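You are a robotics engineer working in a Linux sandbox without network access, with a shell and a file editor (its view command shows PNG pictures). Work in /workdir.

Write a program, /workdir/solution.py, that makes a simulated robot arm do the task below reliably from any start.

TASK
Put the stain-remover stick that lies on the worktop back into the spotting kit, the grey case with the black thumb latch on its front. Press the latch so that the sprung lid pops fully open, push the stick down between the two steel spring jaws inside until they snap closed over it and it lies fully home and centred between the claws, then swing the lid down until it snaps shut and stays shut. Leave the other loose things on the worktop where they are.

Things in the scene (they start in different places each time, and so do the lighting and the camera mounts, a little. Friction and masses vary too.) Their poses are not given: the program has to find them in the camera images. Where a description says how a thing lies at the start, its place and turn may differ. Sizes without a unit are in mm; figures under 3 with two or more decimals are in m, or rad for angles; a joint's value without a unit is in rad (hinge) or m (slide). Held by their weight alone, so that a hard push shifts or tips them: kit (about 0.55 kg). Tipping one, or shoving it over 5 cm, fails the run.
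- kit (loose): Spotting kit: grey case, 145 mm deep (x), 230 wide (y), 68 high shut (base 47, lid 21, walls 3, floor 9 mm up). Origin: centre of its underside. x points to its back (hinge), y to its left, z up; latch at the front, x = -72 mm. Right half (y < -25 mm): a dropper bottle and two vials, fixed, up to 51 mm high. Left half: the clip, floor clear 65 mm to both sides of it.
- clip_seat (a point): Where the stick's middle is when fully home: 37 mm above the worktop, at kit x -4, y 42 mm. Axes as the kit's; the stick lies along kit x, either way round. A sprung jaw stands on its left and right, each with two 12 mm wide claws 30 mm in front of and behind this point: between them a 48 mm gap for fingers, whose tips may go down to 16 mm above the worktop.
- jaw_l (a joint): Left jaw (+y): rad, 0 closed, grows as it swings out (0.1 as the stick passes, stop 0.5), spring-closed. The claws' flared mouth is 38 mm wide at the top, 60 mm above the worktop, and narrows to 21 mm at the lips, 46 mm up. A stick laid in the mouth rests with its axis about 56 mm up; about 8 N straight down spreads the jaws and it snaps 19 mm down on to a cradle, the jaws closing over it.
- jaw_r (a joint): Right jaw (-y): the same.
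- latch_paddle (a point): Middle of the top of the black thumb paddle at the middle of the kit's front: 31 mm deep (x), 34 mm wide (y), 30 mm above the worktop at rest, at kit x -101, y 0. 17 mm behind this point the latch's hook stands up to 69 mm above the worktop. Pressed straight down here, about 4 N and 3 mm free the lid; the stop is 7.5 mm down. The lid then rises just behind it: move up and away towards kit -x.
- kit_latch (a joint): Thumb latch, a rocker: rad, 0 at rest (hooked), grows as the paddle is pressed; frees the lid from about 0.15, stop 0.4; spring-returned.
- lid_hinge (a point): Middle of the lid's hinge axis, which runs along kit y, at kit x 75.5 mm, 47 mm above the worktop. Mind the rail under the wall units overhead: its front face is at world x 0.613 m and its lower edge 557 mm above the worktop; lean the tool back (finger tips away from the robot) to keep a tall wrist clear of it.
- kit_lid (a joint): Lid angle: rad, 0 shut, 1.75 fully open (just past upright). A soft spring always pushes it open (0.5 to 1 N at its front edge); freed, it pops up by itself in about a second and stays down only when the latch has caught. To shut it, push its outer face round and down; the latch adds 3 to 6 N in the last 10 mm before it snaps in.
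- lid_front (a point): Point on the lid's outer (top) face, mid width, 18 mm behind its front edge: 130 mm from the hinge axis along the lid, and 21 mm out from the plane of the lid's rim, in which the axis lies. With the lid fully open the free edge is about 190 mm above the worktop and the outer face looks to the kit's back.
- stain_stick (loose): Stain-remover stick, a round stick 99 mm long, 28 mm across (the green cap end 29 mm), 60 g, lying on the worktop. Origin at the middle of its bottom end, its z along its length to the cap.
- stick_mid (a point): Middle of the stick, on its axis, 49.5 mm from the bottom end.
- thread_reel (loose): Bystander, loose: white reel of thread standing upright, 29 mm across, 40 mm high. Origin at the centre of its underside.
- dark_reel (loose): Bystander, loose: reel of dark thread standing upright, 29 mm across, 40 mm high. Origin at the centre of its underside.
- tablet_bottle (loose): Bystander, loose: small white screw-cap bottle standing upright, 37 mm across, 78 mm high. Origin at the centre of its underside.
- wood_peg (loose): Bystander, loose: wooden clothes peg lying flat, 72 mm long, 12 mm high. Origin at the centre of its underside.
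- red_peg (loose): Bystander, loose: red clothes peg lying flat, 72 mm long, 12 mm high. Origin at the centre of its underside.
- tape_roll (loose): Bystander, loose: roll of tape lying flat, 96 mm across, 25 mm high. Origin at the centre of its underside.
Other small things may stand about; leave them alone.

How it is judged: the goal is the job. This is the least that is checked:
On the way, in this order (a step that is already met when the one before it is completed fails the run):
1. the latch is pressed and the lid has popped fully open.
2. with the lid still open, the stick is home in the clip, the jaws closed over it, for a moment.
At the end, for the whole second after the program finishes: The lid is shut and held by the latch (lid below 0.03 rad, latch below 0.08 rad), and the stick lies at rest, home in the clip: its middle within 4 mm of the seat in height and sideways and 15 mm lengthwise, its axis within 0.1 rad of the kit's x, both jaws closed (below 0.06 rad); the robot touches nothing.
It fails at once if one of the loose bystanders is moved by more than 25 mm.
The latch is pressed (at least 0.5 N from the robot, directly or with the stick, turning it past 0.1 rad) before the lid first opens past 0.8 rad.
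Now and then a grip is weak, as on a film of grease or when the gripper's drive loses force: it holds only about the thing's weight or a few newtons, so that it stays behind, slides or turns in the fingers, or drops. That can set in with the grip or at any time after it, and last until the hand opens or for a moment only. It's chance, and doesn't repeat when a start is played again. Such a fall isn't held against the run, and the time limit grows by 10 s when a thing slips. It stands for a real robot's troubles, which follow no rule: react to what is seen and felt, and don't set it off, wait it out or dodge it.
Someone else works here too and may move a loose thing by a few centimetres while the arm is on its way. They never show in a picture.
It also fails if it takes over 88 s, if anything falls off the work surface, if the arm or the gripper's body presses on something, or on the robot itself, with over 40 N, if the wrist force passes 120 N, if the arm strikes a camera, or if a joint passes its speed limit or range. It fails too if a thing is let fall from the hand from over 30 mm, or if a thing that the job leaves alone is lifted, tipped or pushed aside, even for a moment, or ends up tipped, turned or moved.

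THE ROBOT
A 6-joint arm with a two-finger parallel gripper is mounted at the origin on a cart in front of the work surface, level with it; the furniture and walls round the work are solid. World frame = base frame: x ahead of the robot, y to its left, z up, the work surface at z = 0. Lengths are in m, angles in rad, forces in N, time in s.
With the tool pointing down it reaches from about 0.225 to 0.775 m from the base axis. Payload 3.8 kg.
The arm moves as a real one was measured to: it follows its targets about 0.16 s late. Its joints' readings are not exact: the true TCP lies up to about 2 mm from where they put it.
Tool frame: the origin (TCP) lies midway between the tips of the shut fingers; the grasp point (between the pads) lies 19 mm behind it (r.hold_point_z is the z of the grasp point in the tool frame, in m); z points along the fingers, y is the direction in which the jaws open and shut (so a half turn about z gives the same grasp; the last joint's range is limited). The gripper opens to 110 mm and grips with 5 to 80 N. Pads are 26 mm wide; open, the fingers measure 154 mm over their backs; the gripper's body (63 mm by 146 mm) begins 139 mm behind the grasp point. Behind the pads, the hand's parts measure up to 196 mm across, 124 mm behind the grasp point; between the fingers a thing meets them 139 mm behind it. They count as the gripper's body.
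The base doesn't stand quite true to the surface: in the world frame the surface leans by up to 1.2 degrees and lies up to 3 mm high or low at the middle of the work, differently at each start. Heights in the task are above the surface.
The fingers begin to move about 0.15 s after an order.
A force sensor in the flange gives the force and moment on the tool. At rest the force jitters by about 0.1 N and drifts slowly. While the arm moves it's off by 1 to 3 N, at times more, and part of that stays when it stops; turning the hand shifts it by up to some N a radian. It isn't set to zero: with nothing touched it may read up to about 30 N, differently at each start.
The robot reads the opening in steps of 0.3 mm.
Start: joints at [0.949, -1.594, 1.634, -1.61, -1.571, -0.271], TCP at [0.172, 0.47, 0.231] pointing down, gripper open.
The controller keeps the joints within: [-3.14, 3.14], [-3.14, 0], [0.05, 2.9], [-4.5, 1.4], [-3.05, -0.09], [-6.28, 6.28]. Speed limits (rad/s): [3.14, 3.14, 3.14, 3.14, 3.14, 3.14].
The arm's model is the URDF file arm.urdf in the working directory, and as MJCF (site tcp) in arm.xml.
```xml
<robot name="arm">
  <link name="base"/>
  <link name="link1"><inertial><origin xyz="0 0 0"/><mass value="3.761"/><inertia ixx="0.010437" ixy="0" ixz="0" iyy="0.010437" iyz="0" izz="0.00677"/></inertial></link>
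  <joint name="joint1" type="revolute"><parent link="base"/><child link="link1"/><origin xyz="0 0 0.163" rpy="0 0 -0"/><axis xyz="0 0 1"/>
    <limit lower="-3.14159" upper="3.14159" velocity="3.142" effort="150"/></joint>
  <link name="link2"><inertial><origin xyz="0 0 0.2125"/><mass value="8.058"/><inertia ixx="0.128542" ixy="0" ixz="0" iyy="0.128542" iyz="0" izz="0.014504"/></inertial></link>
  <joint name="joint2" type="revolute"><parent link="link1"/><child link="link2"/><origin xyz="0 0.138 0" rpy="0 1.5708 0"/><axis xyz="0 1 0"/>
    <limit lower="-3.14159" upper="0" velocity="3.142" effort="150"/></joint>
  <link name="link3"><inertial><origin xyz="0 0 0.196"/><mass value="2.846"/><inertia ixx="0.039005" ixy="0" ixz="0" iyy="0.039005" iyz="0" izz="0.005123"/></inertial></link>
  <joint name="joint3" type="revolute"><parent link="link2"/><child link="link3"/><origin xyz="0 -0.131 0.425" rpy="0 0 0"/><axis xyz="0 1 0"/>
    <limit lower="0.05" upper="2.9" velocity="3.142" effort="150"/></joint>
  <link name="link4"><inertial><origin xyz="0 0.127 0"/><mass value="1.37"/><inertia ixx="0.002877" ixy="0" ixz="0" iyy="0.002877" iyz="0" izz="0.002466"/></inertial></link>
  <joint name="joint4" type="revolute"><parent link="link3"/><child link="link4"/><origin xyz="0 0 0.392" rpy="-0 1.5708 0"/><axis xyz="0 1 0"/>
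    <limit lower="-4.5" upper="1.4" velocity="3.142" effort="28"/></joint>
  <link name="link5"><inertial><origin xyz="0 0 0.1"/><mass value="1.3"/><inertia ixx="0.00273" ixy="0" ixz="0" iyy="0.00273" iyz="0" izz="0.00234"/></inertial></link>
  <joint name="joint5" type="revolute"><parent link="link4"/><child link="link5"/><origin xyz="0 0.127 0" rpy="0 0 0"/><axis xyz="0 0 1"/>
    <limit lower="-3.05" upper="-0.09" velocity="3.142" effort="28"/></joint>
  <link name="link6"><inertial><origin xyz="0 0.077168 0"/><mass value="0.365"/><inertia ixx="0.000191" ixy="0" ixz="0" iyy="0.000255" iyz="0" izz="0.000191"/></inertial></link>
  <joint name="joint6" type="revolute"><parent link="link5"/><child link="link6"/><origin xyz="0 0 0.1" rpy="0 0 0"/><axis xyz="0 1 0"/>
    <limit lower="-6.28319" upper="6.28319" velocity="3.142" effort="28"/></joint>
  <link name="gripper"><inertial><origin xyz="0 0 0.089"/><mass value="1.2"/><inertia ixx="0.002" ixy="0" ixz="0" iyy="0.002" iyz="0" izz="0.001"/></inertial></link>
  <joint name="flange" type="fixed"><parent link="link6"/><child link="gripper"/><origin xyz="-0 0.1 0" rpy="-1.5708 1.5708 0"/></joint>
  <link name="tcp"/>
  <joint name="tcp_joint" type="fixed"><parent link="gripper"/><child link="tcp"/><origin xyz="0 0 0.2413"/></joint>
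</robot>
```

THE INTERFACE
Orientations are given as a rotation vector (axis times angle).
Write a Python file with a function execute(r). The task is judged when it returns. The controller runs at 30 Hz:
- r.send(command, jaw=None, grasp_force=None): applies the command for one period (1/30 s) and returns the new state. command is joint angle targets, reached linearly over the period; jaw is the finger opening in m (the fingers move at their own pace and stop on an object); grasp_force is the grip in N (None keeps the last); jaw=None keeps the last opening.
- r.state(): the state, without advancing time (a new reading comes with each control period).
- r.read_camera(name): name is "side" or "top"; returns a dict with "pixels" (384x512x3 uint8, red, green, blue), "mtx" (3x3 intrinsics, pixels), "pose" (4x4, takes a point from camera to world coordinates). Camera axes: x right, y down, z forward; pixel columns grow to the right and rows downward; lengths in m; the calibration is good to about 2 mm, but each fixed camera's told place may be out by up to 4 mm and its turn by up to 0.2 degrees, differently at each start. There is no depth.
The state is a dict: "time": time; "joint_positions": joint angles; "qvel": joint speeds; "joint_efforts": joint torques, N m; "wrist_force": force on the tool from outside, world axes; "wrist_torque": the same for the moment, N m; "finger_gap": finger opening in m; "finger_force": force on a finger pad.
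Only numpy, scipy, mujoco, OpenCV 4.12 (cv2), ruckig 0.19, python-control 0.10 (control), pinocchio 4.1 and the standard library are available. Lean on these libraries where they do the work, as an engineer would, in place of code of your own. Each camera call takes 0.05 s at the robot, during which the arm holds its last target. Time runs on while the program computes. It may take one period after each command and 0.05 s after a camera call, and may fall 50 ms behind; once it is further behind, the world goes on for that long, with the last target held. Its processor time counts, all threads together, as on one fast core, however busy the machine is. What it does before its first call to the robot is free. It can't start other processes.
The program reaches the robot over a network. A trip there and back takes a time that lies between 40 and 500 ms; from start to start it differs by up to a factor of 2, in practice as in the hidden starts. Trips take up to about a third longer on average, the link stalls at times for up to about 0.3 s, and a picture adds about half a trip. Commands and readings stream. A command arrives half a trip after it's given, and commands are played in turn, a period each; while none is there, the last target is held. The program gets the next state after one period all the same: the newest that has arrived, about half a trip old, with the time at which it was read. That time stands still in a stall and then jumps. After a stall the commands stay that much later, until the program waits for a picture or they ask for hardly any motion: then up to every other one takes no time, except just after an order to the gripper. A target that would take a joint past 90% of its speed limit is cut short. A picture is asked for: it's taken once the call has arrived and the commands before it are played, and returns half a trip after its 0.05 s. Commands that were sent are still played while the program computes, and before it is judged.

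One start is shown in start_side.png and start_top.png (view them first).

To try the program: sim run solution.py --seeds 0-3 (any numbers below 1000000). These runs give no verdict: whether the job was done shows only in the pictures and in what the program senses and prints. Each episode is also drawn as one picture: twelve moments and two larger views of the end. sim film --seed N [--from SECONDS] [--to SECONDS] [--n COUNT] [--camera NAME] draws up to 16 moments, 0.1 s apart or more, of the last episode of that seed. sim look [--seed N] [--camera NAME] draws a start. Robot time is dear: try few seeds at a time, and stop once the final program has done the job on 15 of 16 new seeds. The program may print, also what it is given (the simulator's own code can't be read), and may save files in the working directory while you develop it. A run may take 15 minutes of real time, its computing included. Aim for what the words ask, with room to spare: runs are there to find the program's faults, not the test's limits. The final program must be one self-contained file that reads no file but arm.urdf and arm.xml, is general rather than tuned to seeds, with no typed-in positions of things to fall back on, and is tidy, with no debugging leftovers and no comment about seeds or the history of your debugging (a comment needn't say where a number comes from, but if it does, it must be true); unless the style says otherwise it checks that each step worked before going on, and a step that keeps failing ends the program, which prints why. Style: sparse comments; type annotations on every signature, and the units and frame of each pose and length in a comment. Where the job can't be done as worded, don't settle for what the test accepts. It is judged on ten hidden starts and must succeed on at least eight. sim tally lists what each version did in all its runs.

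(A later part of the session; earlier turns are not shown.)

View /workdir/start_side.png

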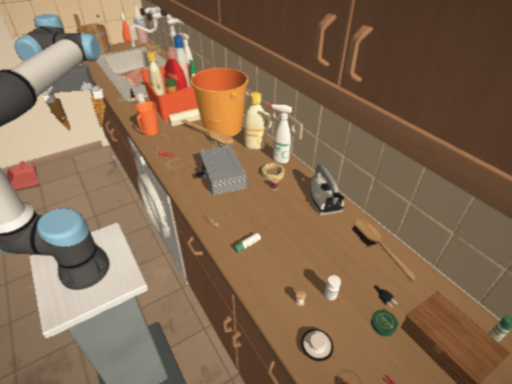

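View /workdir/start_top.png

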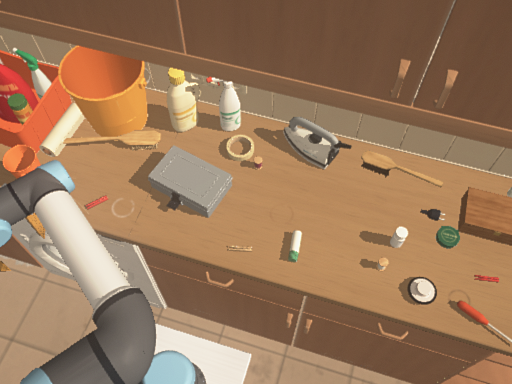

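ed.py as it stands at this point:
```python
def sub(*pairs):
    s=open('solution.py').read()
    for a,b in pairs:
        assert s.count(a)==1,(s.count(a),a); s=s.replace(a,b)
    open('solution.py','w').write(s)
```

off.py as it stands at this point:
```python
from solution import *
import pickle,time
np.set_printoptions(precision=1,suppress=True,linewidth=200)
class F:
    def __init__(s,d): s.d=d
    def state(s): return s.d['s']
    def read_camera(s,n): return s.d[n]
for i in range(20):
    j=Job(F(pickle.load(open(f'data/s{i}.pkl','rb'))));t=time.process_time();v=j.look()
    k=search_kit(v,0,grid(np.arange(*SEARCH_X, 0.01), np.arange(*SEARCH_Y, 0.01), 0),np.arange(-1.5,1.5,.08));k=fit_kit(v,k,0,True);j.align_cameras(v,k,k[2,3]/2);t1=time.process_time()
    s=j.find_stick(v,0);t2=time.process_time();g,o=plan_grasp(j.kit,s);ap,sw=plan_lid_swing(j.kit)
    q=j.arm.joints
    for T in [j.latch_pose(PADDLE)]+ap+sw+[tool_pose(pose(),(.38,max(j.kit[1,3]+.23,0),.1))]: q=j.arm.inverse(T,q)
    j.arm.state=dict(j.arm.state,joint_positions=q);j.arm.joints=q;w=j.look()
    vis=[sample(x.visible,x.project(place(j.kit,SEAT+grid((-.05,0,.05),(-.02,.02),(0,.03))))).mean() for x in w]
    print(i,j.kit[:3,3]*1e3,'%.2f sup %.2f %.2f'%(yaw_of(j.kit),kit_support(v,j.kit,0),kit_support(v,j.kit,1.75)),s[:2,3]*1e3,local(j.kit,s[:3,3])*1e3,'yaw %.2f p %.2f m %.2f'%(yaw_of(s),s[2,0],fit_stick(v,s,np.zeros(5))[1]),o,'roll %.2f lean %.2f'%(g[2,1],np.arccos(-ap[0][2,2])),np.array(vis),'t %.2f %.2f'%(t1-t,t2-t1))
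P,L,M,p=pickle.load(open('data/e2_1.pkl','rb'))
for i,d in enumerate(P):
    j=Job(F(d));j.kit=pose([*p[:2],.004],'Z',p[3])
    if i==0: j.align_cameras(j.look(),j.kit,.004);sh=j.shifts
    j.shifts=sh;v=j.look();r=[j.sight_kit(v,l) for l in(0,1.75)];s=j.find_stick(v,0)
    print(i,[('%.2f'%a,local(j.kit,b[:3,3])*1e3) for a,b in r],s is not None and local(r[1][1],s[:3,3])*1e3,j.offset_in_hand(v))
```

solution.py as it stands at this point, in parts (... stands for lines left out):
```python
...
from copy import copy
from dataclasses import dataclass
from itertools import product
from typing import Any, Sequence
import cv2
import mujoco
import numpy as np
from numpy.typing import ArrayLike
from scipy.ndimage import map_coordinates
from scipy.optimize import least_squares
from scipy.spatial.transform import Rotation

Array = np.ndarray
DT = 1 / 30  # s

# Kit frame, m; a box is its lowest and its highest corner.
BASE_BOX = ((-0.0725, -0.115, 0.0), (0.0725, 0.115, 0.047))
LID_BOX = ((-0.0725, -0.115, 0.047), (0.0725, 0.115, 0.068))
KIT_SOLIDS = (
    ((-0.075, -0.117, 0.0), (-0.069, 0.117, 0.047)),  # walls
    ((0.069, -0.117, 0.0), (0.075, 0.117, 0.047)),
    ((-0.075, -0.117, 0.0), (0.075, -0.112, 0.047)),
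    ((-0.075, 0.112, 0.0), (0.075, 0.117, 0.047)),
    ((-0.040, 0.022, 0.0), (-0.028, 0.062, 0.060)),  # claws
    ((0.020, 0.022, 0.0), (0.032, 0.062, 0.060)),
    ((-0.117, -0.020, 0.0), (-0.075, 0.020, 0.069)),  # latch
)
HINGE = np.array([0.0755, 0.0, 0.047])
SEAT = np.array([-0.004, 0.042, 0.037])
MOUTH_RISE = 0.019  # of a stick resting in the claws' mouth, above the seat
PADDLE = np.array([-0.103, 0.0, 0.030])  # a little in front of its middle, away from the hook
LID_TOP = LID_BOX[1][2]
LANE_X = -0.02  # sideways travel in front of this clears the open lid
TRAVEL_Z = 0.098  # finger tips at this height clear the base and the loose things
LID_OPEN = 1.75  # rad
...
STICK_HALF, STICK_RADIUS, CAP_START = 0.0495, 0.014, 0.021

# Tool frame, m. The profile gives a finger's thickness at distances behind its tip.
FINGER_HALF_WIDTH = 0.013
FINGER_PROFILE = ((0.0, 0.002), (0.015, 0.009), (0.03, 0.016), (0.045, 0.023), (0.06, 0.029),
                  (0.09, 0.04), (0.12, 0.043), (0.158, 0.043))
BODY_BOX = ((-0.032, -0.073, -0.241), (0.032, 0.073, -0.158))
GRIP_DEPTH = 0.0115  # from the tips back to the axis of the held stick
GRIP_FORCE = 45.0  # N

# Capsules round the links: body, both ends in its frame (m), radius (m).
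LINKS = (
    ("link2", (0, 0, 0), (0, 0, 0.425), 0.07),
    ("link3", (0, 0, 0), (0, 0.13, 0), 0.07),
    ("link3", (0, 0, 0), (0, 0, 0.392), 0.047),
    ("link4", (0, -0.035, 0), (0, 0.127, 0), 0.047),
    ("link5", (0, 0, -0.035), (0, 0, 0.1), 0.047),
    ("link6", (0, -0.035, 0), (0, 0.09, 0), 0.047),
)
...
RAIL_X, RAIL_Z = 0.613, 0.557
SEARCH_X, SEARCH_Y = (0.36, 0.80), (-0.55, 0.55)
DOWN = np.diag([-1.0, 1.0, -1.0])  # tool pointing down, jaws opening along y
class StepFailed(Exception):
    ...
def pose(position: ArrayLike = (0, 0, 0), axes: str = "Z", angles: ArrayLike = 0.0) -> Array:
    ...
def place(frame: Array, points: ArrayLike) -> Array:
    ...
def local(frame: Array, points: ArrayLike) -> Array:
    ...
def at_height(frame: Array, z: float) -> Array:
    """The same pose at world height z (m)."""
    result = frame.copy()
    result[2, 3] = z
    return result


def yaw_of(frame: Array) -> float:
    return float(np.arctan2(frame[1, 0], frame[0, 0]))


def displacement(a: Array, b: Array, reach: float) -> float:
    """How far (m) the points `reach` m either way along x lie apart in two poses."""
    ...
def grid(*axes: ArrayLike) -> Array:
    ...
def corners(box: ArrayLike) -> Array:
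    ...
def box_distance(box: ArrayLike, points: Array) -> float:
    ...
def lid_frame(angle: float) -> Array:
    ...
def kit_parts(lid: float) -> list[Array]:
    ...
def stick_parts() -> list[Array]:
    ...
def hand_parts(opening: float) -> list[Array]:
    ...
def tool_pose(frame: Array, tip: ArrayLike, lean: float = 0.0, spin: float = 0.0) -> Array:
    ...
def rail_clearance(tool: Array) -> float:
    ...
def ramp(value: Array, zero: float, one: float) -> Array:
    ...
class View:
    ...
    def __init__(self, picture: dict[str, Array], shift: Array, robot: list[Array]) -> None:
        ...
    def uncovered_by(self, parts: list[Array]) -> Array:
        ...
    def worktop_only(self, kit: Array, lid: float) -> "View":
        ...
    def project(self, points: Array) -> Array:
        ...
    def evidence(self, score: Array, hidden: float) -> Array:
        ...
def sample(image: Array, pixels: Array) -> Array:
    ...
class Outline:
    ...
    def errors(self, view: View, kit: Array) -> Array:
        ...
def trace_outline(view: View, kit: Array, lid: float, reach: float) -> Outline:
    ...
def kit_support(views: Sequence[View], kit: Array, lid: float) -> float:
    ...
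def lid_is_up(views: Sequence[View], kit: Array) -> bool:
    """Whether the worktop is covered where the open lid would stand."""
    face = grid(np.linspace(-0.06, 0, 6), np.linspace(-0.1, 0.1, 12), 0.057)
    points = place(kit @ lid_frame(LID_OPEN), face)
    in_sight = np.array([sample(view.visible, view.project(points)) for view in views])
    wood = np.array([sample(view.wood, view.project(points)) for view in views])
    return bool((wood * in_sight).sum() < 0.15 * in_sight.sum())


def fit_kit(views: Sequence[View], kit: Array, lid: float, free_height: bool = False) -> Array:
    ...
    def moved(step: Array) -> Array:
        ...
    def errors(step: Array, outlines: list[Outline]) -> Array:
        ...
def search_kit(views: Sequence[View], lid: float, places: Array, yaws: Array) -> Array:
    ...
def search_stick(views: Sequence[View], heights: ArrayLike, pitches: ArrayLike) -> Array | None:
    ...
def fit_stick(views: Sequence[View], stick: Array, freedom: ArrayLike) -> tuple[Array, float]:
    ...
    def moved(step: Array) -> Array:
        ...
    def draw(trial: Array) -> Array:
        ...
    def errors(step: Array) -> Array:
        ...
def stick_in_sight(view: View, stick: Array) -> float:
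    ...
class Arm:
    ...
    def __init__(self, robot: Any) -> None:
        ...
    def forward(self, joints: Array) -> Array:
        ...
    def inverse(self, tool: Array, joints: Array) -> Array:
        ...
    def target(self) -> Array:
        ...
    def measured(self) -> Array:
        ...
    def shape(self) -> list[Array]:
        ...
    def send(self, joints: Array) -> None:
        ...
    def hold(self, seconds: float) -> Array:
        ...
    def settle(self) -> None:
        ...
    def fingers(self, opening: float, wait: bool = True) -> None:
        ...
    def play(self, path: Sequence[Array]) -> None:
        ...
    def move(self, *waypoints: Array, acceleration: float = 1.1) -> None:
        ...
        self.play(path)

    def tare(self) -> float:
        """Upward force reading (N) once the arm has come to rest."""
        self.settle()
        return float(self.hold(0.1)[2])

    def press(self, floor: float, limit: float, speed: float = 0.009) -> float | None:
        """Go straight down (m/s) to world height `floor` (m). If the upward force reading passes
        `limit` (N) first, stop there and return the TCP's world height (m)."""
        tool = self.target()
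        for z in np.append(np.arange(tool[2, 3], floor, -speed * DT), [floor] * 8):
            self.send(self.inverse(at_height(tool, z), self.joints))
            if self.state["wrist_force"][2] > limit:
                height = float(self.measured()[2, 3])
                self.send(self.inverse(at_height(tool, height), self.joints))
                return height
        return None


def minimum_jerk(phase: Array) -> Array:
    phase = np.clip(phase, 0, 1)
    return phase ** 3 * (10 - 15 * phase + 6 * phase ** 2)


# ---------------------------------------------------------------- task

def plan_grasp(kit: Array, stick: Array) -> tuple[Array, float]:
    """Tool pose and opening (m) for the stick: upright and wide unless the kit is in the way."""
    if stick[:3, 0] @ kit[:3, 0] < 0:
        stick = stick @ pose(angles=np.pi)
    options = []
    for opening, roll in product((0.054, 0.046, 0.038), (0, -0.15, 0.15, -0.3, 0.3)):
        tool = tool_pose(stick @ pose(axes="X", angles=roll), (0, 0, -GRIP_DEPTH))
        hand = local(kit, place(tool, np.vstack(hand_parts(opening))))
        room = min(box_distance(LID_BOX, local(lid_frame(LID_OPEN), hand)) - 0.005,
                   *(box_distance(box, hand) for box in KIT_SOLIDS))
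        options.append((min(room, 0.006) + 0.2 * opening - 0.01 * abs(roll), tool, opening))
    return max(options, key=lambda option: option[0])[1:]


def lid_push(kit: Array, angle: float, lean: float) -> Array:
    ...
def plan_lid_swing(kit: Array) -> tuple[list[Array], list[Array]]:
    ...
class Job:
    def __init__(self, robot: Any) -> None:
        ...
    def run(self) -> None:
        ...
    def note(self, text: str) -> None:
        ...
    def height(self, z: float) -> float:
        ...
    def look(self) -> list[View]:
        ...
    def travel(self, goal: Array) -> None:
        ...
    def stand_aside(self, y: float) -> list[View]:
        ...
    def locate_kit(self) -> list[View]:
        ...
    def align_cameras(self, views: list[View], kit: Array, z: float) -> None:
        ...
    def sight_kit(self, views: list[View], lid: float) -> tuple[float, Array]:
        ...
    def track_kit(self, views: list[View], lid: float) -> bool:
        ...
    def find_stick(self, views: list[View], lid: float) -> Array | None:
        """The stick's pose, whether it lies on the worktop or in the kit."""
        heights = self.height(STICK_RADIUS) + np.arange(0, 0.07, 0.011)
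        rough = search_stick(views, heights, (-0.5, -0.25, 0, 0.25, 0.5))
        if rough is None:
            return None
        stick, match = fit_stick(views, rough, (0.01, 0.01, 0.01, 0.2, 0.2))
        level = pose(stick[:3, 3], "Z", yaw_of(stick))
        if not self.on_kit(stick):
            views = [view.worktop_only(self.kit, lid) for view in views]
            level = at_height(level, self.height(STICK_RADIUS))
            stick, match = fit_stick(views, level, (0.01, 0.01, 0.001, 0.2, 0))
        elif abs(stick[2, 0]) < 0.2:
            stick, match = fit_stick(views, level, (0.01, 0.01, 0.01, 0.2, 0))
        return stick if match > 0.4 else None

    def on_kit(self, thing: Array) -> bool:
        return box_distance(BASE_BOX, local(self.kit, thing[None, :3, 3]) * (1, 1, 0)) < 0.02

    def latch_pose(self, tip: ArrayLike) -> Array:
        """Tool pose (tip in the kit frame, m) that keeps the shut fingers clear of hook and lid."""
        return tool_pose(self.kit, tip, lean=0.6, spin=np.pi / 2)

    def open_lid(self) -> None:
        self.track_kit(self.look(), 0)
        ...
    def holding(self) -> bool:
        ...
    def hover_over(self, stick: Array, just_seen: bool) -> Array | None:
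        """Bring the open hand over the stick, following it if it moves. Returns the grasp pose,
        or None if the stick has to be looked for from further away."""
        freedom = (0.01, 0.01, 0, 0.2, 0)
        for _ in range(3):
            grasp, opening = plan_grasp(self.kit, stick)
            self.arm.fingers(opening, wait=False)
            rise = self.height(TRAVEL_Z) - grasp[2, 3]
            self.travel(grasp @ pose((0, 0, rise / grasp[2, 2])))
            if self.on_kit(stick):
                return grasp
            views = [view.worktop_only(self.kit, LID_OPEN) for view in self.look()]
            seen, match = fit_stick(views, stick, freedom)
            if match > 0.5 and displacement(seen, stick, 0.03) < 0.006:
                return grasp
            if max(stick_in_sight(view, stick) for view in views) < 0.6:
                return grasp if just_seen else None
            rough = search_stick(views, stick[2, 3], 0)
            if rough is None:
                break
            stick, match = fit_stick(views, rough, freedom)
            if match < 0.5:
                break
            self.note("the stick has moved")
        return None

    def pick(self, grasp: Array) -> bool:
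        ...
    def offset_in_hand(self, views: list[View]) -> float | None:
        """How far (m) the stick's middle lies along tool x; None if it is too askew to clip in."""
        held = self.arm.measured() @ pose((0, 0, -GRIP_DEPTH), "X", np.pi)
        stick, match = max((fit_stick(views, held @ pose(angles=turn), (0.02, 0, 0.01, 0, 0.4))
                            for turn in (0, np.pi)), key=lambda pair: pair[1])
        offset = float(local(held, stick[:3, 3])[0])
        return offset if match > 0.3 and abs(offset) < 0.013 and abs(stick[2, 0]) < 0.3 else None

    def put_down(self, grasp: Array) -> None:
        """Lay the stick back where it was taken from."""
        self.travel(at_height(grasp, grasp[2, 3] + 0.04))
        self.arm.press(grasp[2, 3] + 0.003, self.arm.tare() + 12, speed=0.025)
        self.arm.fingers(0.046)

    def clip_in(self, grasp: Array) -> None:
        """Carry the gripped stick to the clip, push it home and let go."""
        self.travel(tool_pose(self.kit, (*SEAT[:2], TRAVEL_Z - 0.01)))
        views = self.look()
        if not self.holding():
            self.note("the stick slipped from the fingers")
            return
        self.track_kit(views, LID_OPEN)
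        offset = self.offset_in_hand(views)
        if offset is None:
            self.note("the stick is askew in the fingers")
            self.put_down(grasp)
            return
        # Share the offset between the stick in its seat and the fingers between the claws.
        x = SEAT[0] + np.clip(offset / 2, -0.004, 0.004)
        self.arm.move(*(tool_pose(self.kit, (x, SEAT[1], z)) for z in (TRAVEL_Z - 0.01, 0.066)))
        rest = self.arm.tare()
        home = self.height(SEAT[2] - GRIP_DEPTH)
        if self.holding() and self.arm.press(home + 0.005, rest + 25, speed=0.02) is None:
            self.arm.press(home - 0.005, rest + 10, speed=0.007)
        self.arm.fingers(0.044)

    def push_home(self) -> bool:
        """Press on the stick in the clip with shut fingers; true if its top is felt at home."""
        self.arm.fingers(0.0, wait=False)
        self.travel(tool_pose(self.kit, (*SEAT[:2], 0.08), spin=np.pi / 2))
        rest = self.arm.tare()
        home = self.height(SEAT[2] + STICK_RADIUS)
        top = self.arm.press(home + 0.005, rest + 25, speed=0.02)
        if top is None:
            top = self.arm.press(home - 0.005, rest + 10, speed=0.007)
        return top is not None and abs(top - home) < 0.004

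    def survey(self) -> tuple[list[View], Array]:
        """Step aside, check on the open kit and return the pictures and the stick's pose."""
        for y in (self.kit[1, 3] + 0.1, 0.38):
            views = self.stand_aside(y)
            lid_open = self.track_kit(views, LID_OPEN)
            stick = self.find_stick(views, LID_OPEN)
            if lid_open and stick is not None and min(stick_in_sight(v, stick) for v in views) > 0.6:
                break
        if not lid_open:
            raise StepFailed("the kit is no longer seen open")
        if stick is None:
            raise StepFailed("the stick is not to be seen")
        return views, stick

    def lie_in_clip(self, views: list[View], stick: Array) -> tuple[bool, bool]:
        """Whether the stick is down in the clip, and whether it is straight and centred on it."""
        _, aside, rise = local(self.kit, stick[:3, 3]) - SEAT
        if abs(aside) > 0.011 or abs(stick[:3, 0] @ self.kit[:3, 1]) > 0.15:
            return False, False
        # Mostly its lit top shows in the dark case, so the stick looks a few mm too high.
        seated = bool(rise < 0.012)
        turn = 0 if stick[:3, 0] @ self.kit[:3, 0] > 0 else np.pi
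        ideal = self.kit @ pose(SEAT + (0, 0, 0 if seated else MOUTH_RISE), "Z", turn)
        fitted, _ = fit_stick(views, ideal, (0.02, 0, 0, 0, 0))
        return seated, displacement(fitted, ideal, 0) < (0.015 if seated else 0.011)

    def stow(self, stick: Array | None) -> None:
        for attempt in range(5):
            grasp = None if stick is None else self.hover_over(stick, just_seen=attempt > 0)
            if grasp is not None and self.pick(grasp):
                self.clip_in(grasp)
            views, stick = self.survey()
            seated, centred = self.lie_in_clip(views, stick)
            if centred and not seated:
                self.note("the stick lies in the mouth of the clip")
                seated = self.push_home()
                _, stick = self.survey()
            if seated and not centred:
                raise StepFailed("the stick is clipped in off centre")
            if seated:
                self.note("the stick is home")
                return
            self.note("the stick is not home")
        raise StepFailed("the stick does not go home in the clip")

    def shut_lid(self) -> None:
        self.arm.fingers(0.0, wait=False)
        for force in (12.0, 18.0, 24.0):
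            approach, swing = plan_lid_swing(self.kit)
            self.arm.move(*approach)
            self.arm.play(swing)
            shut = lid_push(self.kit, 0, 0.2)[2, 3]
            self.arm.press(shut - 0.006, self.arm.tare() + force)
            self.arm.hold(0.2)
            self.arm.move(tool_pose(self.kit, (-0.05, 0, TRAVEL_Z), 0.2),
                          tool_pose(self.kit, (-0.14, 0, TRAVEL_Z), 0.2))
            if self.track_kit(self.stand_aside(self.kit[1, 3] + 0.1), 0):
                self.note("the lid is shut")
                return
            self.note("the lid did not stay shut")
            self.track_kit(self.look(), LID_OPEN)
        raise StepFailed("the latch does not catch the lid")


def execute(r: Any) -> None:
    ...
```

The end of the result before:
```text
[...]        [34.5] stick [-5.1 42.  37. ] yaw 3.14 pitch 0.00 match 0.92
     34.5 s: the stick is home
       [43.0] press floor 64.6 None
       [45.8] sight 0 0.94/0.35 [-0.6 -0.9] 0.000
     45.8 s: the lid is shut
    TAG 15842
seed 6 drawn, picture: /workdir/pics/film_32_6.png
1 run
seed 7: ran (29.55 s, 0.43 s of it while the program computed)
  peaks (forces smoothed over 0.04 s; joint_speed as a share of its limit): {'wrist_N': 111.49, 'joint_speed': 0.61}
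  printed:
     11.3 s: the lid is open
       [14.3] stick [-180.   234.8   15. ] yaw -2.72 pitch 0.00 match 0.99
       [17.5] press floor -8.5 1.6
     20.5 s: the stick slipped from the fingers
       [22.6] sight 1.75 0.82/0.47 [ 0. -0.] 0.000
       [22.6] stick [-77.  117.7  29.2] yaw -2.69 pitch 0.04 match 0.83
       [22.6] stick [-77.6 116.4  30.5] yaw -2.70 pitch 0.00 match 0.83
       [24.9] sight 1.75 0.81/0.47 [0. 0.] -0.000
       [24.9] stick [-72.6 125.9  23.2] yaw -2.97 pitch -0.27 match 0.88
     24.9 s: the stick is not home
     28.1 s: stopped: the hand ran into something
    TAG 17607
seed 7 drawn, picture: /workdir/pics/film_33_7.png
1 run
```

```bash
cd /workdir; cat > kv.py <<'E'
exec(open('off.py').read().split('for i in range(20)')[0])
import sys;pics,L,M,kit,sh=pickle.load(open(f'data/run_{sys.argv[1]}.pkl','rb'));o=[]
for n,c,s in pics[2*int(sys.argv[2]):][:8]:
    u=View(c,sh[n],[]).project(place(kit,SEAT)).astype(int)-50;o.append(cv2.resize(c['pixels'][u[1]:u[1]+100,u[0]:u[0]+100],None,fx=4,fy=4,interpolation=2))
cv2.imwrite('a.png',np.vstack([np.hstack(o[::2]),np.hstack(o[1::2])])[...,::-1])
E
python kv.py 17607 4; grep -n "def plan_grasp" -A14 solution.py; grep -n "def pick" -A20 solution.py
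```

View /workdir/a.png

```text
507:def plan_grasp(kit: Array, stick: Array) -> tuple[Array, float]:
508-    """Tool pose and opening (m) for the stick: upright and wide unless the kit is in the way."""
509-    if stick[:3, 0] @ kit[:3, 0] < 0:
510-        stick = stick @ pose(angles=np.pi)
511-    options = []
512-    for opening, roll in product((0.054, 0.046, 0.038), (0, -0.15, 0.15, -0.3, 0.3)):
513-        tool = tool_pose(stick @ pose(axes="X", angles=roll), (0, 0, -GRIP_DEPTH))
514-        hand = local(kit, place(tool, np.vstack(hand_parts(opening))))
515-        room = min(box_distance(LID_BOX, local(lid_frame(LID_OPEN), hand)) - 0.005,
516-                   *(box_distance(box, hand) for box in KIT_SOLIDS))
517-        options.append((min(room, 0.006) + 0.2 * opening - 0.01 * abs(roll), tool, opening))
518-    return max(options, key=lambda option: option[0])[1:]
519-
520-
521-def lid_push(kit: Array, angle: float, lean: float) -> Array:
709:    def pick(self, grasp: Array) -> bool:
710-        """Feel for what the stick lies on, and grip the stick just above that."""
711-        beyond = 0.001 if self.on_kit(grasp) else 0.012  # m
712-        self.arm.move(at_height(grasp, grasp[2, 3] + 0.008 + 0.025 * abs(grasp[2, 1])),
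713-                      acceleration=0.6)
714-        floor = self.arm.press(grasp[2, 3] - beyond, self.arm.tare() + 3.5)
715-        if floor is not None:
716-            self.arm.move(at_height(grasp, floor + STICK_RADIUS - GRIP_DEPTH))
717-        opening = self.arm.state["finger_gap"]
718-        for _ in range(2):
719-            self.arm.fingers(0.0)
720-            if self.holding() and self.arm.state["finger_force"] > 0.5 * GRIP_FORCE:
721-                return True
722-            self.note("no firm grip on the stick")
723-            self.arm.fingers(opening)
724-        return False
725-
726-    def offset_in_hand(self, views: list[View]) -> float | None:
727-        """How far (m) the stick's middle lies along tool x; None if it is too askew to clip in."""
728-        held = self.arm.measured() @ pose((0, 0, -GRIP_DEPTH), "X", np.pi)
729-        stick, match = max((fit_stick(views, held @ pose(angles=turn), (0.02, 0, 0.01, 0, 0.4))
```

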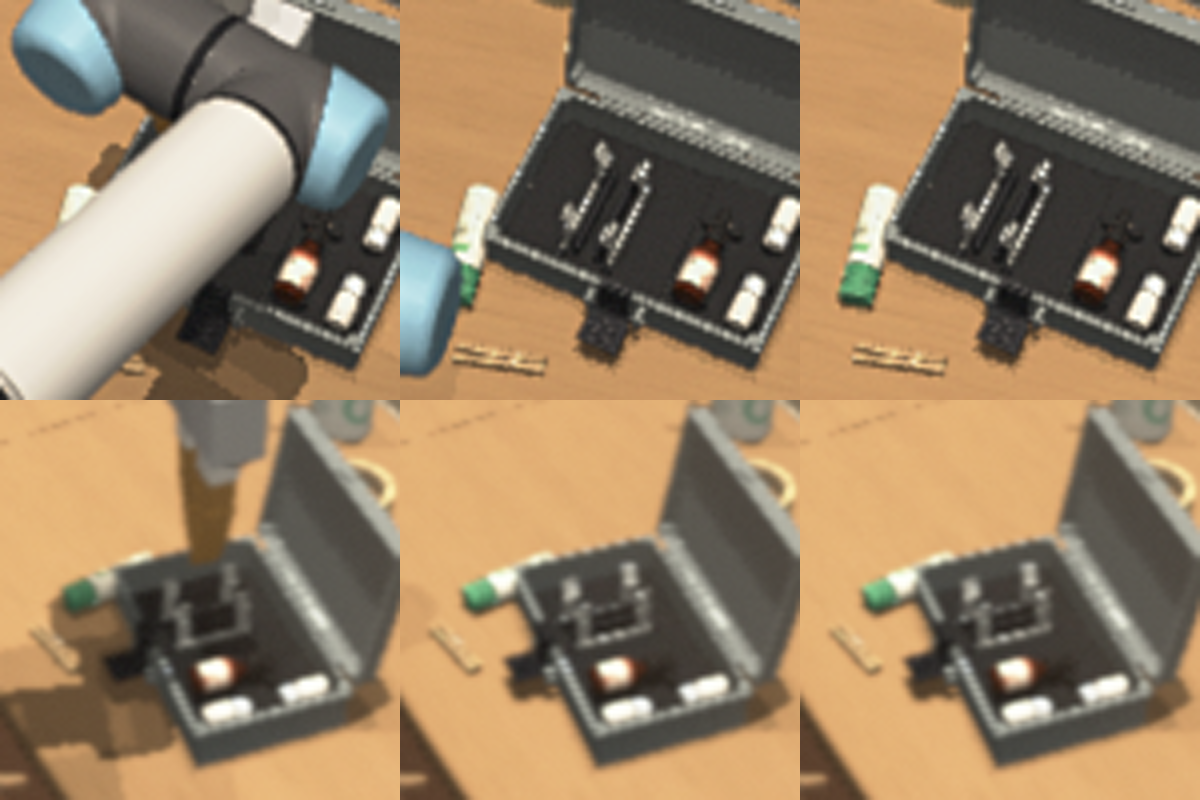

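```bash
cd /workdir; python - <<'E'
from ed import sub
s=open('solution.py').read()
def between(a,b): return s[s.index(a):s.index(b)]
sub((between('def plan_grasp(','def lid_push('),'''def room_for_hand(kit: Array, tool: Array, opening: float) -> float:
    """Clearance (m) between the open kit and the hand at an opening (m)."""
    hand = local(kit, place(tool, np.vstack(hand_parts(opening))))
    return min(box_distance(LID_BOX, local(lid_frame(LID_OPEN), hand)) - 0.005,
               *(box_distance(box, hand) for box in KIT_SOLIDS))


def plan_grasp(kit: Array, stick: Array) -> tuple[Array, float]:
    """Tool pose and opening (m): upright, wide and central unless the kit is in the way."""
    if stick[:3, 0] @ kit[:3, 0] < 0:
        stick = stick @ pose(angles=np.pi)
    # Openings, and offsets aside and along the stick (stick frame, m).
    spreads = ((0.054, 0), (0.046, 0), (0.038, 0), (0.046, -0.01), (0.046, 0.01))
    options = []
    for (opening, aside), along, roll in product(spreads, (0, -0.022, 0.022),
                                                 (0, -0.15, 0.15, -0.3, 0.3)):
        tool = tool_pose(stick @ pose(axes="X", angles=roll), (along, aside, -GRIP_DEPTH))
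        room = min(room_for_hand(kit, tool, opening), 0.006)
        merit = room + 0.4 * (opening / 2 - abs(aside)) - 0.01 * abs(roll) - 0.35 * abs(along)
        options.append((merit, tool, opening))
    return max(options, key=lambda option: option[0])[1:]


'''),
(between('    def pick(','        opening = self.arm.state["finger_gap"]'),'''    def pick(self, grasp: Array) -> bool:
        """Feel for what the stick lies on, and grip the stick just above that."""
'''),
('''        opening = self.arm.state["finger_gap"]
''','''        opening = self.arm.state["finger_gap"]
        level = grasp[2, 3]
        start = level + 0.011 + 0.025 * abs(grasp[2, 1])
        if self.on_kit(grasp) or room_for_hand(self.kit, grasp, opening) < 0.008:
            start = max(start, self.height(0.072))
        self.arm.move(slid_to(grasp, start, grasp[:3, 2]), acceleration=0.6)
        floor = self.arm.press(level - (0.004 if self.on_kit(grasp) else 0.012),
                               self.arm.tare() + 4, speed=0.011, way=grasp[:3, 2])
        if floor is not None:
            self.arm.move(at_height(self.arm.target(), floor + STICK_RADIUS - GRIP_DEPTH))
            if floor > level + 0.016:
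                self.note("the fingers met something above the stick")
                return False
'''),
('''def yaw_of(''','''def slid_to(frame: Array, z: float, way: ArrayLike) -> Array:
    """The pose slid along a world direction to world height z (m)."""
    return pose(np.multiply(way, (z - frame[2, 3]) / way[2])) @ frame


def yaw_of('''),
('''            rise = self.height(TRAVEL_Z) - grasp[2, 3]
            self.travel(grasp @ pose((0, 0, rise / grasp[2, 2])))
''','''            self.travel(slid_to(grasp, self.height(TRAVEL_Z), grasp[:3, 2]))
'''),
('speed: float = 0.009) -> float | None:','speed: float = 0.009,\n              way: ArrayLike = (0, 0, -1)) -> float | None:'),
('''"""Go straight down (m/s) to world height `floor` (m). If the upward force reading passes
        `limit` (N) first, stop there and return the TCP's world height (m)."""''','''"""Go down (m/s) along a world direction to world height `floor` (m). If the upward force
        reading passes `limit` (N) first, stop there and return the TCP's world height (m)."""'''),
('self.inverse(at_height(tool, z),','self.inverse(slid_to(tool, z, way),'),
('self.inverse(at_height(tool, height),','self.inverse(slid_to(tool, height, way),'),
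('* (1, 1, 0)) < 0.02','* (1, 1, 0)) < 0.002'),
('elif abs(stick[2, 0]) < 0.2:','elif abs(stick[2, 0]) < 0.14:'),
('< 0.15 * in_sight.sum()','< 0.3 * in_sight.sum()'),
(between('    def put_down(','        self.travel(tool_pose(self.kit, (*SEAT[:2], TRAVEL_Z - 0.01)))'),'''    def put_down(self, grasp: Array) -> None:
        """Lay the stick where an earlier grasp took it from."""
        self.travel(at_height(grasp, grasp[2, 3] + 0.045))
        self.arm.press(grasp[2, 3] + 0.004, self.arm.tare() + 8, speed=0.018)
        self.arm.fingers(0.046)

    def push_to_cradle(self, home: float) -> bool:
        """Push through the jaws; true if the cradle is felt with the TCP at world height `home` (m)."""
        rest = self.arm.tare()
        stop = self.arm.press(home + 0.003, rest + 22, speed=0.012)
        if stop is None:
            stop = self.arm.press(home - 0.005, rest + 14, speed=0.007)
        return stop is not None and abs(stop - home) < 0.004

    def clip_in(self, first_grasp: Array) -> bool:
        """Carry the gripped stick to the clip, push it in and let go; true if it felt home."""
'''),
('''slipped from the fingers")
            return
''','''slipped from the fingers")
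            return False
'''),
('''            self.put_down(grasp)
            return
''','''            self.put_down(first_grasp)
            return False
'''),
(between('''        rest = self.arm.tare()
        home = self.height(SEAT[2] - GRIP_DEPTH)''','    def survey('),'''        felt_home = self.holding() and self.push_to_cradle(self.height(SEAT[2] - GRIP_DEPTH))
        self.arm.fingers(0.044)
        return felt_home

    def push_home(self, stick: Array) -> bool:
        """Press the stick into the clip with shut fingers, nearer its high end if it slopes."""
        uphill = np.sign(round(stick[2, 0], 2) * (stick[:3, 0] @ self.kit[:3, 0]))
        self.arm.fingers(0.0, wait=False)
        self.travel(tool_pose(self.kit, (SEAT[0] + 0.01 * uphill, SEAT[1], 0.078), spin=np.pi / 2))
        return self.push_to_cradle(self.height(SEAT[2] + STICK_RADIUS))

'''),
('seated = bool(rise < 0.012)','seated = bool(rise < 0.012 and abs(stick[2, 0]) < 0.1)'),
('(0.015 if seated else 0.011)','(0.015 if rise < 0.017 else 0.011)'),
(between('    def stow(','    def shut_lid('),'''    def stow(self, stick: Array | None) -> None:
        """Work on the stick until it is both felt and seen to be home."""
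        grasps = []
        centred = False
        for attempt in range(6):
            felt_home = False
            if centred:
                felt_home = self.push_home(stick)
            elif stick is not None:
                grasp = self.hover_over(stick, just_seen=attempt > 0)
                if grasp is not None and self.pick(grasp):
                    grasps.append(self.arm.target())
                    felt_home = self.clip_in(grasps[0])
            top_felt = centred and felt_home
            views, stick = self.survey()
            seated, centred = self.lie_in_clip(views, stick)
            if centred and (top_felt or (seated and felt_home)):
                self.note("the stick is home")
                return
            if seated and not centred:
                raise StepFailed("the stick is clipped in off centre")
            self.note("the stick needs a push" if centred else "the stick is not on the clip")
        raise StepFailed("the stick does not go home in the clip")

'''))
E
sed -i 's/def p(s,floor,limit,speed=.009):/def p(s,floor,limit,speed=.009,**k):/; s/speed==.02/speed==.012/; s/floor+.016,limit,speed);return floor/floor+.018,limit,speed);return floor+.018/; s/speed=speed)/speed=speed,**k)/' inj.txt
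for a in "'mouth' 5" "0.12 7"; do set -- $a; (cat solution.py wrap.txt inj.txt; echo "_inject($1)") > devi.py; sim run devi.py --seeds $2 | grep -v -E "^ +\[([0-9]|1[0-2])\."; done
```

```text
seed 5: ran (51.29 s, 0.69 s of it while the program computed)
  peaks (forces smoothed over 0.04 s; joint_speed as a share of its limit): {'wrist_N': 16.88, 'joint_speed': 0.62}
  printed:
     12.3 s: the lid is open
       [16.3] stick [-194.4  492.4   16.2] yaw 2.81 pitch 0.00 match 0.92
       [16.3] stick [-194.9  492.2   16.2] yaw 2.70 pitch 0.00 match 0.96
     16.3 s: the stick has moved
       [17.6] stick [-194.5  492.5   16.2] yaw 2.68 pitch 0.00 match 0.96
       [20.2] press floor -7.3 7.8
       [23.6] sight 1.75 0.86/0.65 [-0.3 -0.2] 0.003
       [23.6] stick [  4.7  42.2 102.3] yaw 3.14 pitch -0.05 match 1.07
       [23.6] stick [  2.6  42.2 104.1] yaw -0.00 pitch 0.06 match 0.05
       [23.6] inhand -0.00833982266176187
       [26.8] press floor 46.5 None
       [29.2] sight 1.75 0.82/0.55 [0.5 0.2] -0.003
       [29.2] stick [-5.2 39.6 60.3] yaw 3.13 pitch 0.01 match 0.99
       [29.2] stick [-5.3 40.6 60.4] yaw -3.10 pitch 0.00 match 0.99
       [29.2] stick [-3.2 42.  56. ] yaw 3.14 pitch 0.00 match 1.03
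     29.2 s: the stick needs a push
       [34.3] press floor 54.0 None
       [35.8] press floor 46.0 47.4
       [38.2] sight 1.75 0.82/0.55 [0. 0.] 0.000
       [38.2] stick [-4.8 38.3 43.7] yaw 3.06 pitch -0.07 match 0.95
       [38.2] stick [-4.6 40.  42.7] yaw -3.11 pitch 0.00 match 0.94
       [38.2] stick [-2.2 42.  37. ] yaw 3.14 pitch 0.00 match 1.01
     38.2 s: the stick is home
       [46.9] press floor 64.6 None
       [49.6] sight 0 0.95/0.43 [-1.1 -0.9] 0.003
     49.6 s: the lid is shut
    TAG 18802
seed 5 drawn, picture: /workdir/pics/film_34_5.png
1 run
seed 7: ran (81.68 s, 2.04 s of it while the program computed)
  peaks (forces smoothed over 0.04 s; joint_speed as a share of its limit): {'wrist_N': 23.2, 'joint_speed': 0.61}
  printed:
     11.3 s: the lid is open
       [14.3] stick [-180.   234.7   15. ] yaw -2.72 pitch 0.00 match 0.99
       [17.6] press floor -8.5 1.5
     20.5 s: the stick slipped from the fingers
       [22.6] sight 1.75 0.82/0.47 [0. 0.] 0.000
       [22.6] stick [-76.  118.5  28.7] yaw -2.71 pitch 0.02 match 0.84
       [22.6] stick [-69.6 126.9  13.9] yaw -2.96 pitch 0.00 match 0.85
       [25.0] sight 1.75 0.81/0.47 [0. 0.] -0.000
       [25.0] stick [-72.  128.9  18.4] yaw -2.81 pitch -0.01 match 0.85
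       [25.0] stick [-71.3 130.6  14.6] yaw -2.81 pitch 0.00 match 0.88
     25.0 s: the stick is not on the clip
       [27.6] stick [-71.6 131.2  14.6] yaw -2.87 pitch 0.00 match 0.93
       [31.7] press floor -8.9 45.2
     31.8 s: the fingers met something above the stick
       [33.5] sight 1.75 0.82/0.46 [-0. -0.] 0.000
       [33.5] stick [-76.  118.6  28.7] yaw -2.70 pitch 0.02 match 0.84
       [33.5] stick [-69.6 126.9  13.9] yaw -2.96 pitch 0.00 match 0.85
       [35.9] sight 1.75 0.81/0.47 [0. 0.] -0.000
       [35.9] stick [-72.  128.9  18.5] yaw -2.81 pitch -0.01 match 0.85
       [35.9] stick [-71.2 130.6  14.6] yaw -2.81 pitch 0.00 match 0.88
     35.9 s: the stick is not on the clip
       [38.5] stick [-71.5 131.3  14.6] yaw -2.87 pitch 0.00 match 0.93
       [42.7] press floor -8.9 44.2
     42.8 s: the fingers met something above the stick
       [44.6] sight 1.75 0.82/0.46 [-0. -0.] 0.000
       [44.6] stick [-75.4 119.8  27.5] yaw -2.70 pitch 0.03 match 0.84
       [44.6] stick [-69.6 127.   13.9] yaw -2.96 pitch 0.00 match 0.85
       [46.9] sight 1.75 0.81/0.47 [0. 0.] -0.000
       [46.9] stick [-72.  128.8  18.4] yaw -2.81 pitch -0.01 match 0.85
       [46.9] stick [-71.2 130.5  14.6] yaw -2.81 pitch 0.00 match 0.88
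     46.9 s: the stick is not on the clip
       [49.5] stick [-71.5 131.3  14.6] yaw -2.87 pitch 0.00 match 0.93
       [53.7] press floor -8.9 45.1
     53.8 s: the fingers met something above the stick
       [55.5] sight 1.75 0.82/0.46 [-0. -0.] 0.001
       [55.5] stick [-75.4 119.7  27.5] yaw -2.70 pitch 0.03 match 0.84
       [55.5] stick [-69.6 127.   13.9] yaw -2.96 pitch 0.00 match 0.85
       [58.0] sight 1.75 0.81/0.47 [0. 0.] -0.000
       [58.0] stick [-72.  128.9  18.4] yaw -2.81 pitch -0.01 match 0.85
       [58.0] stick [-71.2 130.6  14.6] yaw -2.81 pitch 0.00 match 0.88
     58.0 s: the stick is not on the clip
       [60.7] stick [-71.6 131.3  14.6] yaw -2.87 pitch 0.00 match 0.93
       [64.9] press floor -8.9 44.6
     65.0 s: the fingers met something above the stick
       [66.7] sight 1.75 0.82/0.46 [-0. -0.] 0.000
       [66.7] stick [-76.  118.6  28.6] yaw -2.70 pitch 0.02 match 0.84
       [66.7] stick [-69.6 126.9  13.9] yaw -2.96 pitch 0.00 match 0.85
       [69.0] sight 1.75 0.81/0.47 [0. 0.] -0.000
       [69.0] stick [-72.  128.9  18.4] yaw -2.81 pitch -0.01 match 0.85
       [69.0] stick [-71.2 130.5  14.6] yaw -2.82 pitch 0.00 match 0.88
     69.0 s: the stick is not on the clip
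       [71.6] stick [-71.6 131.2  14.6] yaw -2.87 pitch 0.00 match 0.93
       [75.7] press floor -8.9 44.9
     75.8 s: the fingers met something above the stick
       [77.5] sight 1.75 0.82/0.46 [-0. -0.] 0.000
       [77.5] stick [-76.  118.6  28.7] yaw -2.70 pitch 0.02 match 0.84
       [77.5] stick [-69.6 126.9  13.9] yaw -2.96 pitch 0.00 match 0.85
       [79.8] sight 1.75 0.81/0.47 [0. 0.] -0.000
       [79.8] stick [-72.  128.9  18.4] yaw -2.81 pitch -0.01 match 0.85
       [79.8] stick [-71.3 130.6  14.6] yaw -2.81 pitch 0.00 match 0.88
     79.8 s: the stick is not on the clip
     79.8 s: stopped: the stick does not go home in the clip
    TAG 17607
seed 7 drawn, picture: /workdir/pics/film_35_7.png
1 run
```

```bash
cd /workdir; python - <<'E'
from ed import sub
s=open('solution.py').read()
def between(a,b): return s[s.index(a):s.index(b)]
sub((between('KIT_SOLIDS = (','HINGE = '),'''SOLIDS_FROM_OUTSIDE = (
    ((-0.075, -0.117, -0.05), (0.075, 0.117, 0.052)),  # base
    ((-0.117, -0.020, -0.05), (-0.075, 0.020, 0.069)),  # latch
)
SOLIDS_FROM_INSIDE = (
    ((-0.2, -0.2, 0.0), (-0.069, 0.2, 0.047)),  # walls, thickened outwards
    ((0.069, -0.2, 0.0), (0.2, 0.2, 0.047)),
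    ((-0.2, -0.2, 0.0), (0.2, -0.112, 0.047)),
    ((-0.2, 0.112, 0.0), (0.2, 0.2, 0.047)),
    ((-0.040, 0.022, 0.0), (-0.028, 0.062, 0.060)),  # claws
    ((0.020, 0.022, 0.0), (0.032, 0.062, 0.060)),
)
'''),
('''    return min(box_distance(LID_BOX,''','''    solids = SOLIDS_FROM_INSIDE if over_kit(kit, tool) else SOLIDS_FROM_OUTSIDE
    return min(box_distance(LID_BOX,'''),
('for box in KIT_SOLIDS','for box in solids'),
(between('    def on_kit(','    def latch_pose('),''),
('def room_for_hand(','''def over_kit(kit: Array, thing: Array) -> bool:
    return box_distance(BASE_BOX, local(kit, thing[None, :3, 3]) * (1, 1, 0)) < 0.002


def room_for_hand('''),
('self.height(SEAT[2] + STICK_RADIUS))','self.height(SEAT[2] + STICK_RADIUS - TIP_GIVE))'),
('GRIP_FORCE = ','TIP_GIVE = 0.003  # of the shut tips under a firm push\nGRIP_FORCE = '),
('0.35 * abs(along)','0.25 * abs(along)'),
('for attempt in range(6)','for attempt in range(5)'))
s=open('solution.py').read().replace('self.on_kit(','over_kit(self.kit, ');open('solution.py','w').write(s)
sub(('def room_for_hand(kit: Array, tool: Array, opening: float)','def room_for_hand(kit: Array, tool: Array, opening: float, inside: bool)'),
('and the hand at an opening (m)."""','and the hand at an opening (m), in or beside it."""'),
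('if over_kit(kit, tool) else','if inside else'),
('room_for_hand(kit, tool, opening), 0.006','room_for_hand(kit, tool, opening, over_kit(kit, stick)), 0.006'),
('''        if over_kit(self.kit, grasp) or room_for_hand(self.kit, grasp, opening) < 0.008:''','''        inside = over_kit(self.kit, grasp)
        if inside or room_for_hand(self.kit, grasp, opening, inside) < 0.008:'''),
('0.004 if over_kit(self.kit, grasp) else','0.004 if inside else'))
from solution import *
np.set_printoptions(precision=3,suppress=True)
for p,y in(((-.0713,.1306,.014),-2.81),((0,.131,.014),0),((0,.14,.014),0),((-.046,.168,.014),0),((0,.098,.025),0),((0,-.007,.025),0),((0.01,.042,.06),0),((0,.3,.014),0)):
    s=pose(p,'Z',y);g,o=plan_grasp(np.eye(4),s);print(p,g[:3,3],g[:3,2],o,round(room_for_hand(np.eye(4),g,o,over_kit(np.eye(4),s)),4))
E
(cat solution.py wrap.txt inj.txt; echo "_inject(0.12)") > devi.py; sim run devi.py --seeds 7 | grep -v -E "^ +\[([0-9]|1[0-2])\."
```

```text
(-0.0713, 0.1306, 0.014) [-0.092  0.123  0.003] [ 0.  0. -1.] 0.054 -0.0092
(0, 0.131, 0.014) [0.    0.137 0.   ] [ 0.    -0.296 -0.955] 0.046 -0.0082
(0, 0.14, 0.014) [0.    0.146 0.   ] [ 0.    -0.296 -0.955] 0.046 0.0008
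(-0.046, 0.168, 0.014) [-0.046  0.166  0.003] [ 0.    -0.149 -0.989] 0.054 0.0066
(0, 0.098, 0.025) [0.    0.088 0.014] [ 0.  0. -1.] 0.046 -0.008
(0, -0.007, 0.025) [ 0.    -0.007  0.014] [ 0.  0. -1.] 0.054 0.007
(0.01, 0.042, 0.06) [0.01  0.042 0.049] [ 0.  0. -1.] 0.054 0.007
(0, 0.3, 0.014) [0.    0.3   0.003] [ 0.  0. -1.] 0.054 0.107
seed 7: ran (77.76 s, 1.24 s of it while the program computed)
  peaks (forces smoothed over 0.04 s; joint_speed as a share of its limit): {'wrist_N': 25.72, 'joint_speed': 0.61}
  printed:
     11.3 s: the lid is open
       [14.3] stick [-179.9  234.7   15. ] yaw -2.72 pitch 0.00 match 0.99
       [17.6] press floor -8.5 1.5
     20.6 s: the stick slipped from the fingers
       [22.7] sight 1.75 0.82/0.47 [ 0.1 -0. ] 0.000
       [22.7] stick [-75.3 119.4  27.8] yaw -2.69 pitch 0.04 match 0.84
       [22.7] stick [-69.5 127.   13.9] yaw -2.96 pitch 0.00 match 0.85
       [25.0] sight 1.75 0.81/0.47 [0. 0.] -0.001
       [25.0] stick [-71.9 128.9  18.3] yaw -2.81 pitch -0.01 match 0.84
       [25.0] stick [-71.2 130.6  14.5] yaw -2.82 pitch 0.00 match 0.87
     25.0 s: the stick is not on the clip
       [27.6] stick [-71.2 131.5  14.5] yaw -2.87 pitch 0.00 match 0.90
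       [35.7] press floor -9.0 0.3
       [38.3] sight 1.75 0.81/0.66 [ 3.9 -0.8] -0.047
     38.3 s: the kit has moved by 7 mm
       [38.3] stick [ 14.8  43.6 100.9] yaw -3.09 pitch 0.06 match 1.04
       [38.3] stick [ 14.7  43.6 101.3] yaw 0.05 pitch -0.04 match 0.37
       [38.3] inhand None
     38.3 s: the stick is askew in the fingers
       [43.4] press floor 8.0 None
       [45.6] sight 1.75 0.85/0.48 [0.2 0.4] -0.002
       [45.6] stick [-172.6  240.    12.6] yaw -2.99 pitch -0.22 match 1.00
       [45.6] stick [-173.6  233.8   13.9] yaw -3.01 pitch 0.00 match 0.91
       [48.0] sight 1.75 0.85/0.49 [0. 0.] -0.000
       [48.0] stick [-174.9  232.8   17.7] yaw -2.75 pitch 0.01 match 0.95
       [48.0] stick [-174.3  233.4   15. ] yaw -2.77 pitch 0.00 match 0.95
     48.0 s: the stick is not on the clip
       [50.3] stick [-175.3  233.9   15. ] yaw -2.82 pitch 0.00 match 0.98
       [53.5] press floor -8.5 1.9
       [56.5] sight 1.75 0.80/0.65 [-0.3 -0.3] -0.000
       [56.5] stick [ -3.4  42.4 100.1] yaw -3.14 pitch 0.00 match 0.92
       [56.5] stick [ -5.9  42.3 102.1] yaw 0.00 pitch -0.00 match 0.06
       [56.5] inhand -0.00042252921116996025
       [61.3] press floor 28.5 None
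       [62.3] press floor 20.5 24.4
       [64.7] sight 1.75 0.85/0.48 [0.8 2.2] -0.009
       [64.7] stick [-9.9 39.7 42.6] yaw 3.08 pitch 0.01 match 0.98
       [64.7] stick [-9.8 39.6 42.6] yaw 3.06 pitch 0.00 match 0.97
       [64.7] stick [-8. 42. 37.] yaw 3.14 pitch 0.00 match 1.00
     64.7 s: the stick is home
       [73.3] press floor 64.6 None
       [76.0] sight 0 0.93/0.36 [-0.1 -0.7] 0.003
     76.0 s: the lid is shut
    TAG 17607
seed 7 drawn, picture: /workdir/pics/film_36_7.png
1 run
```

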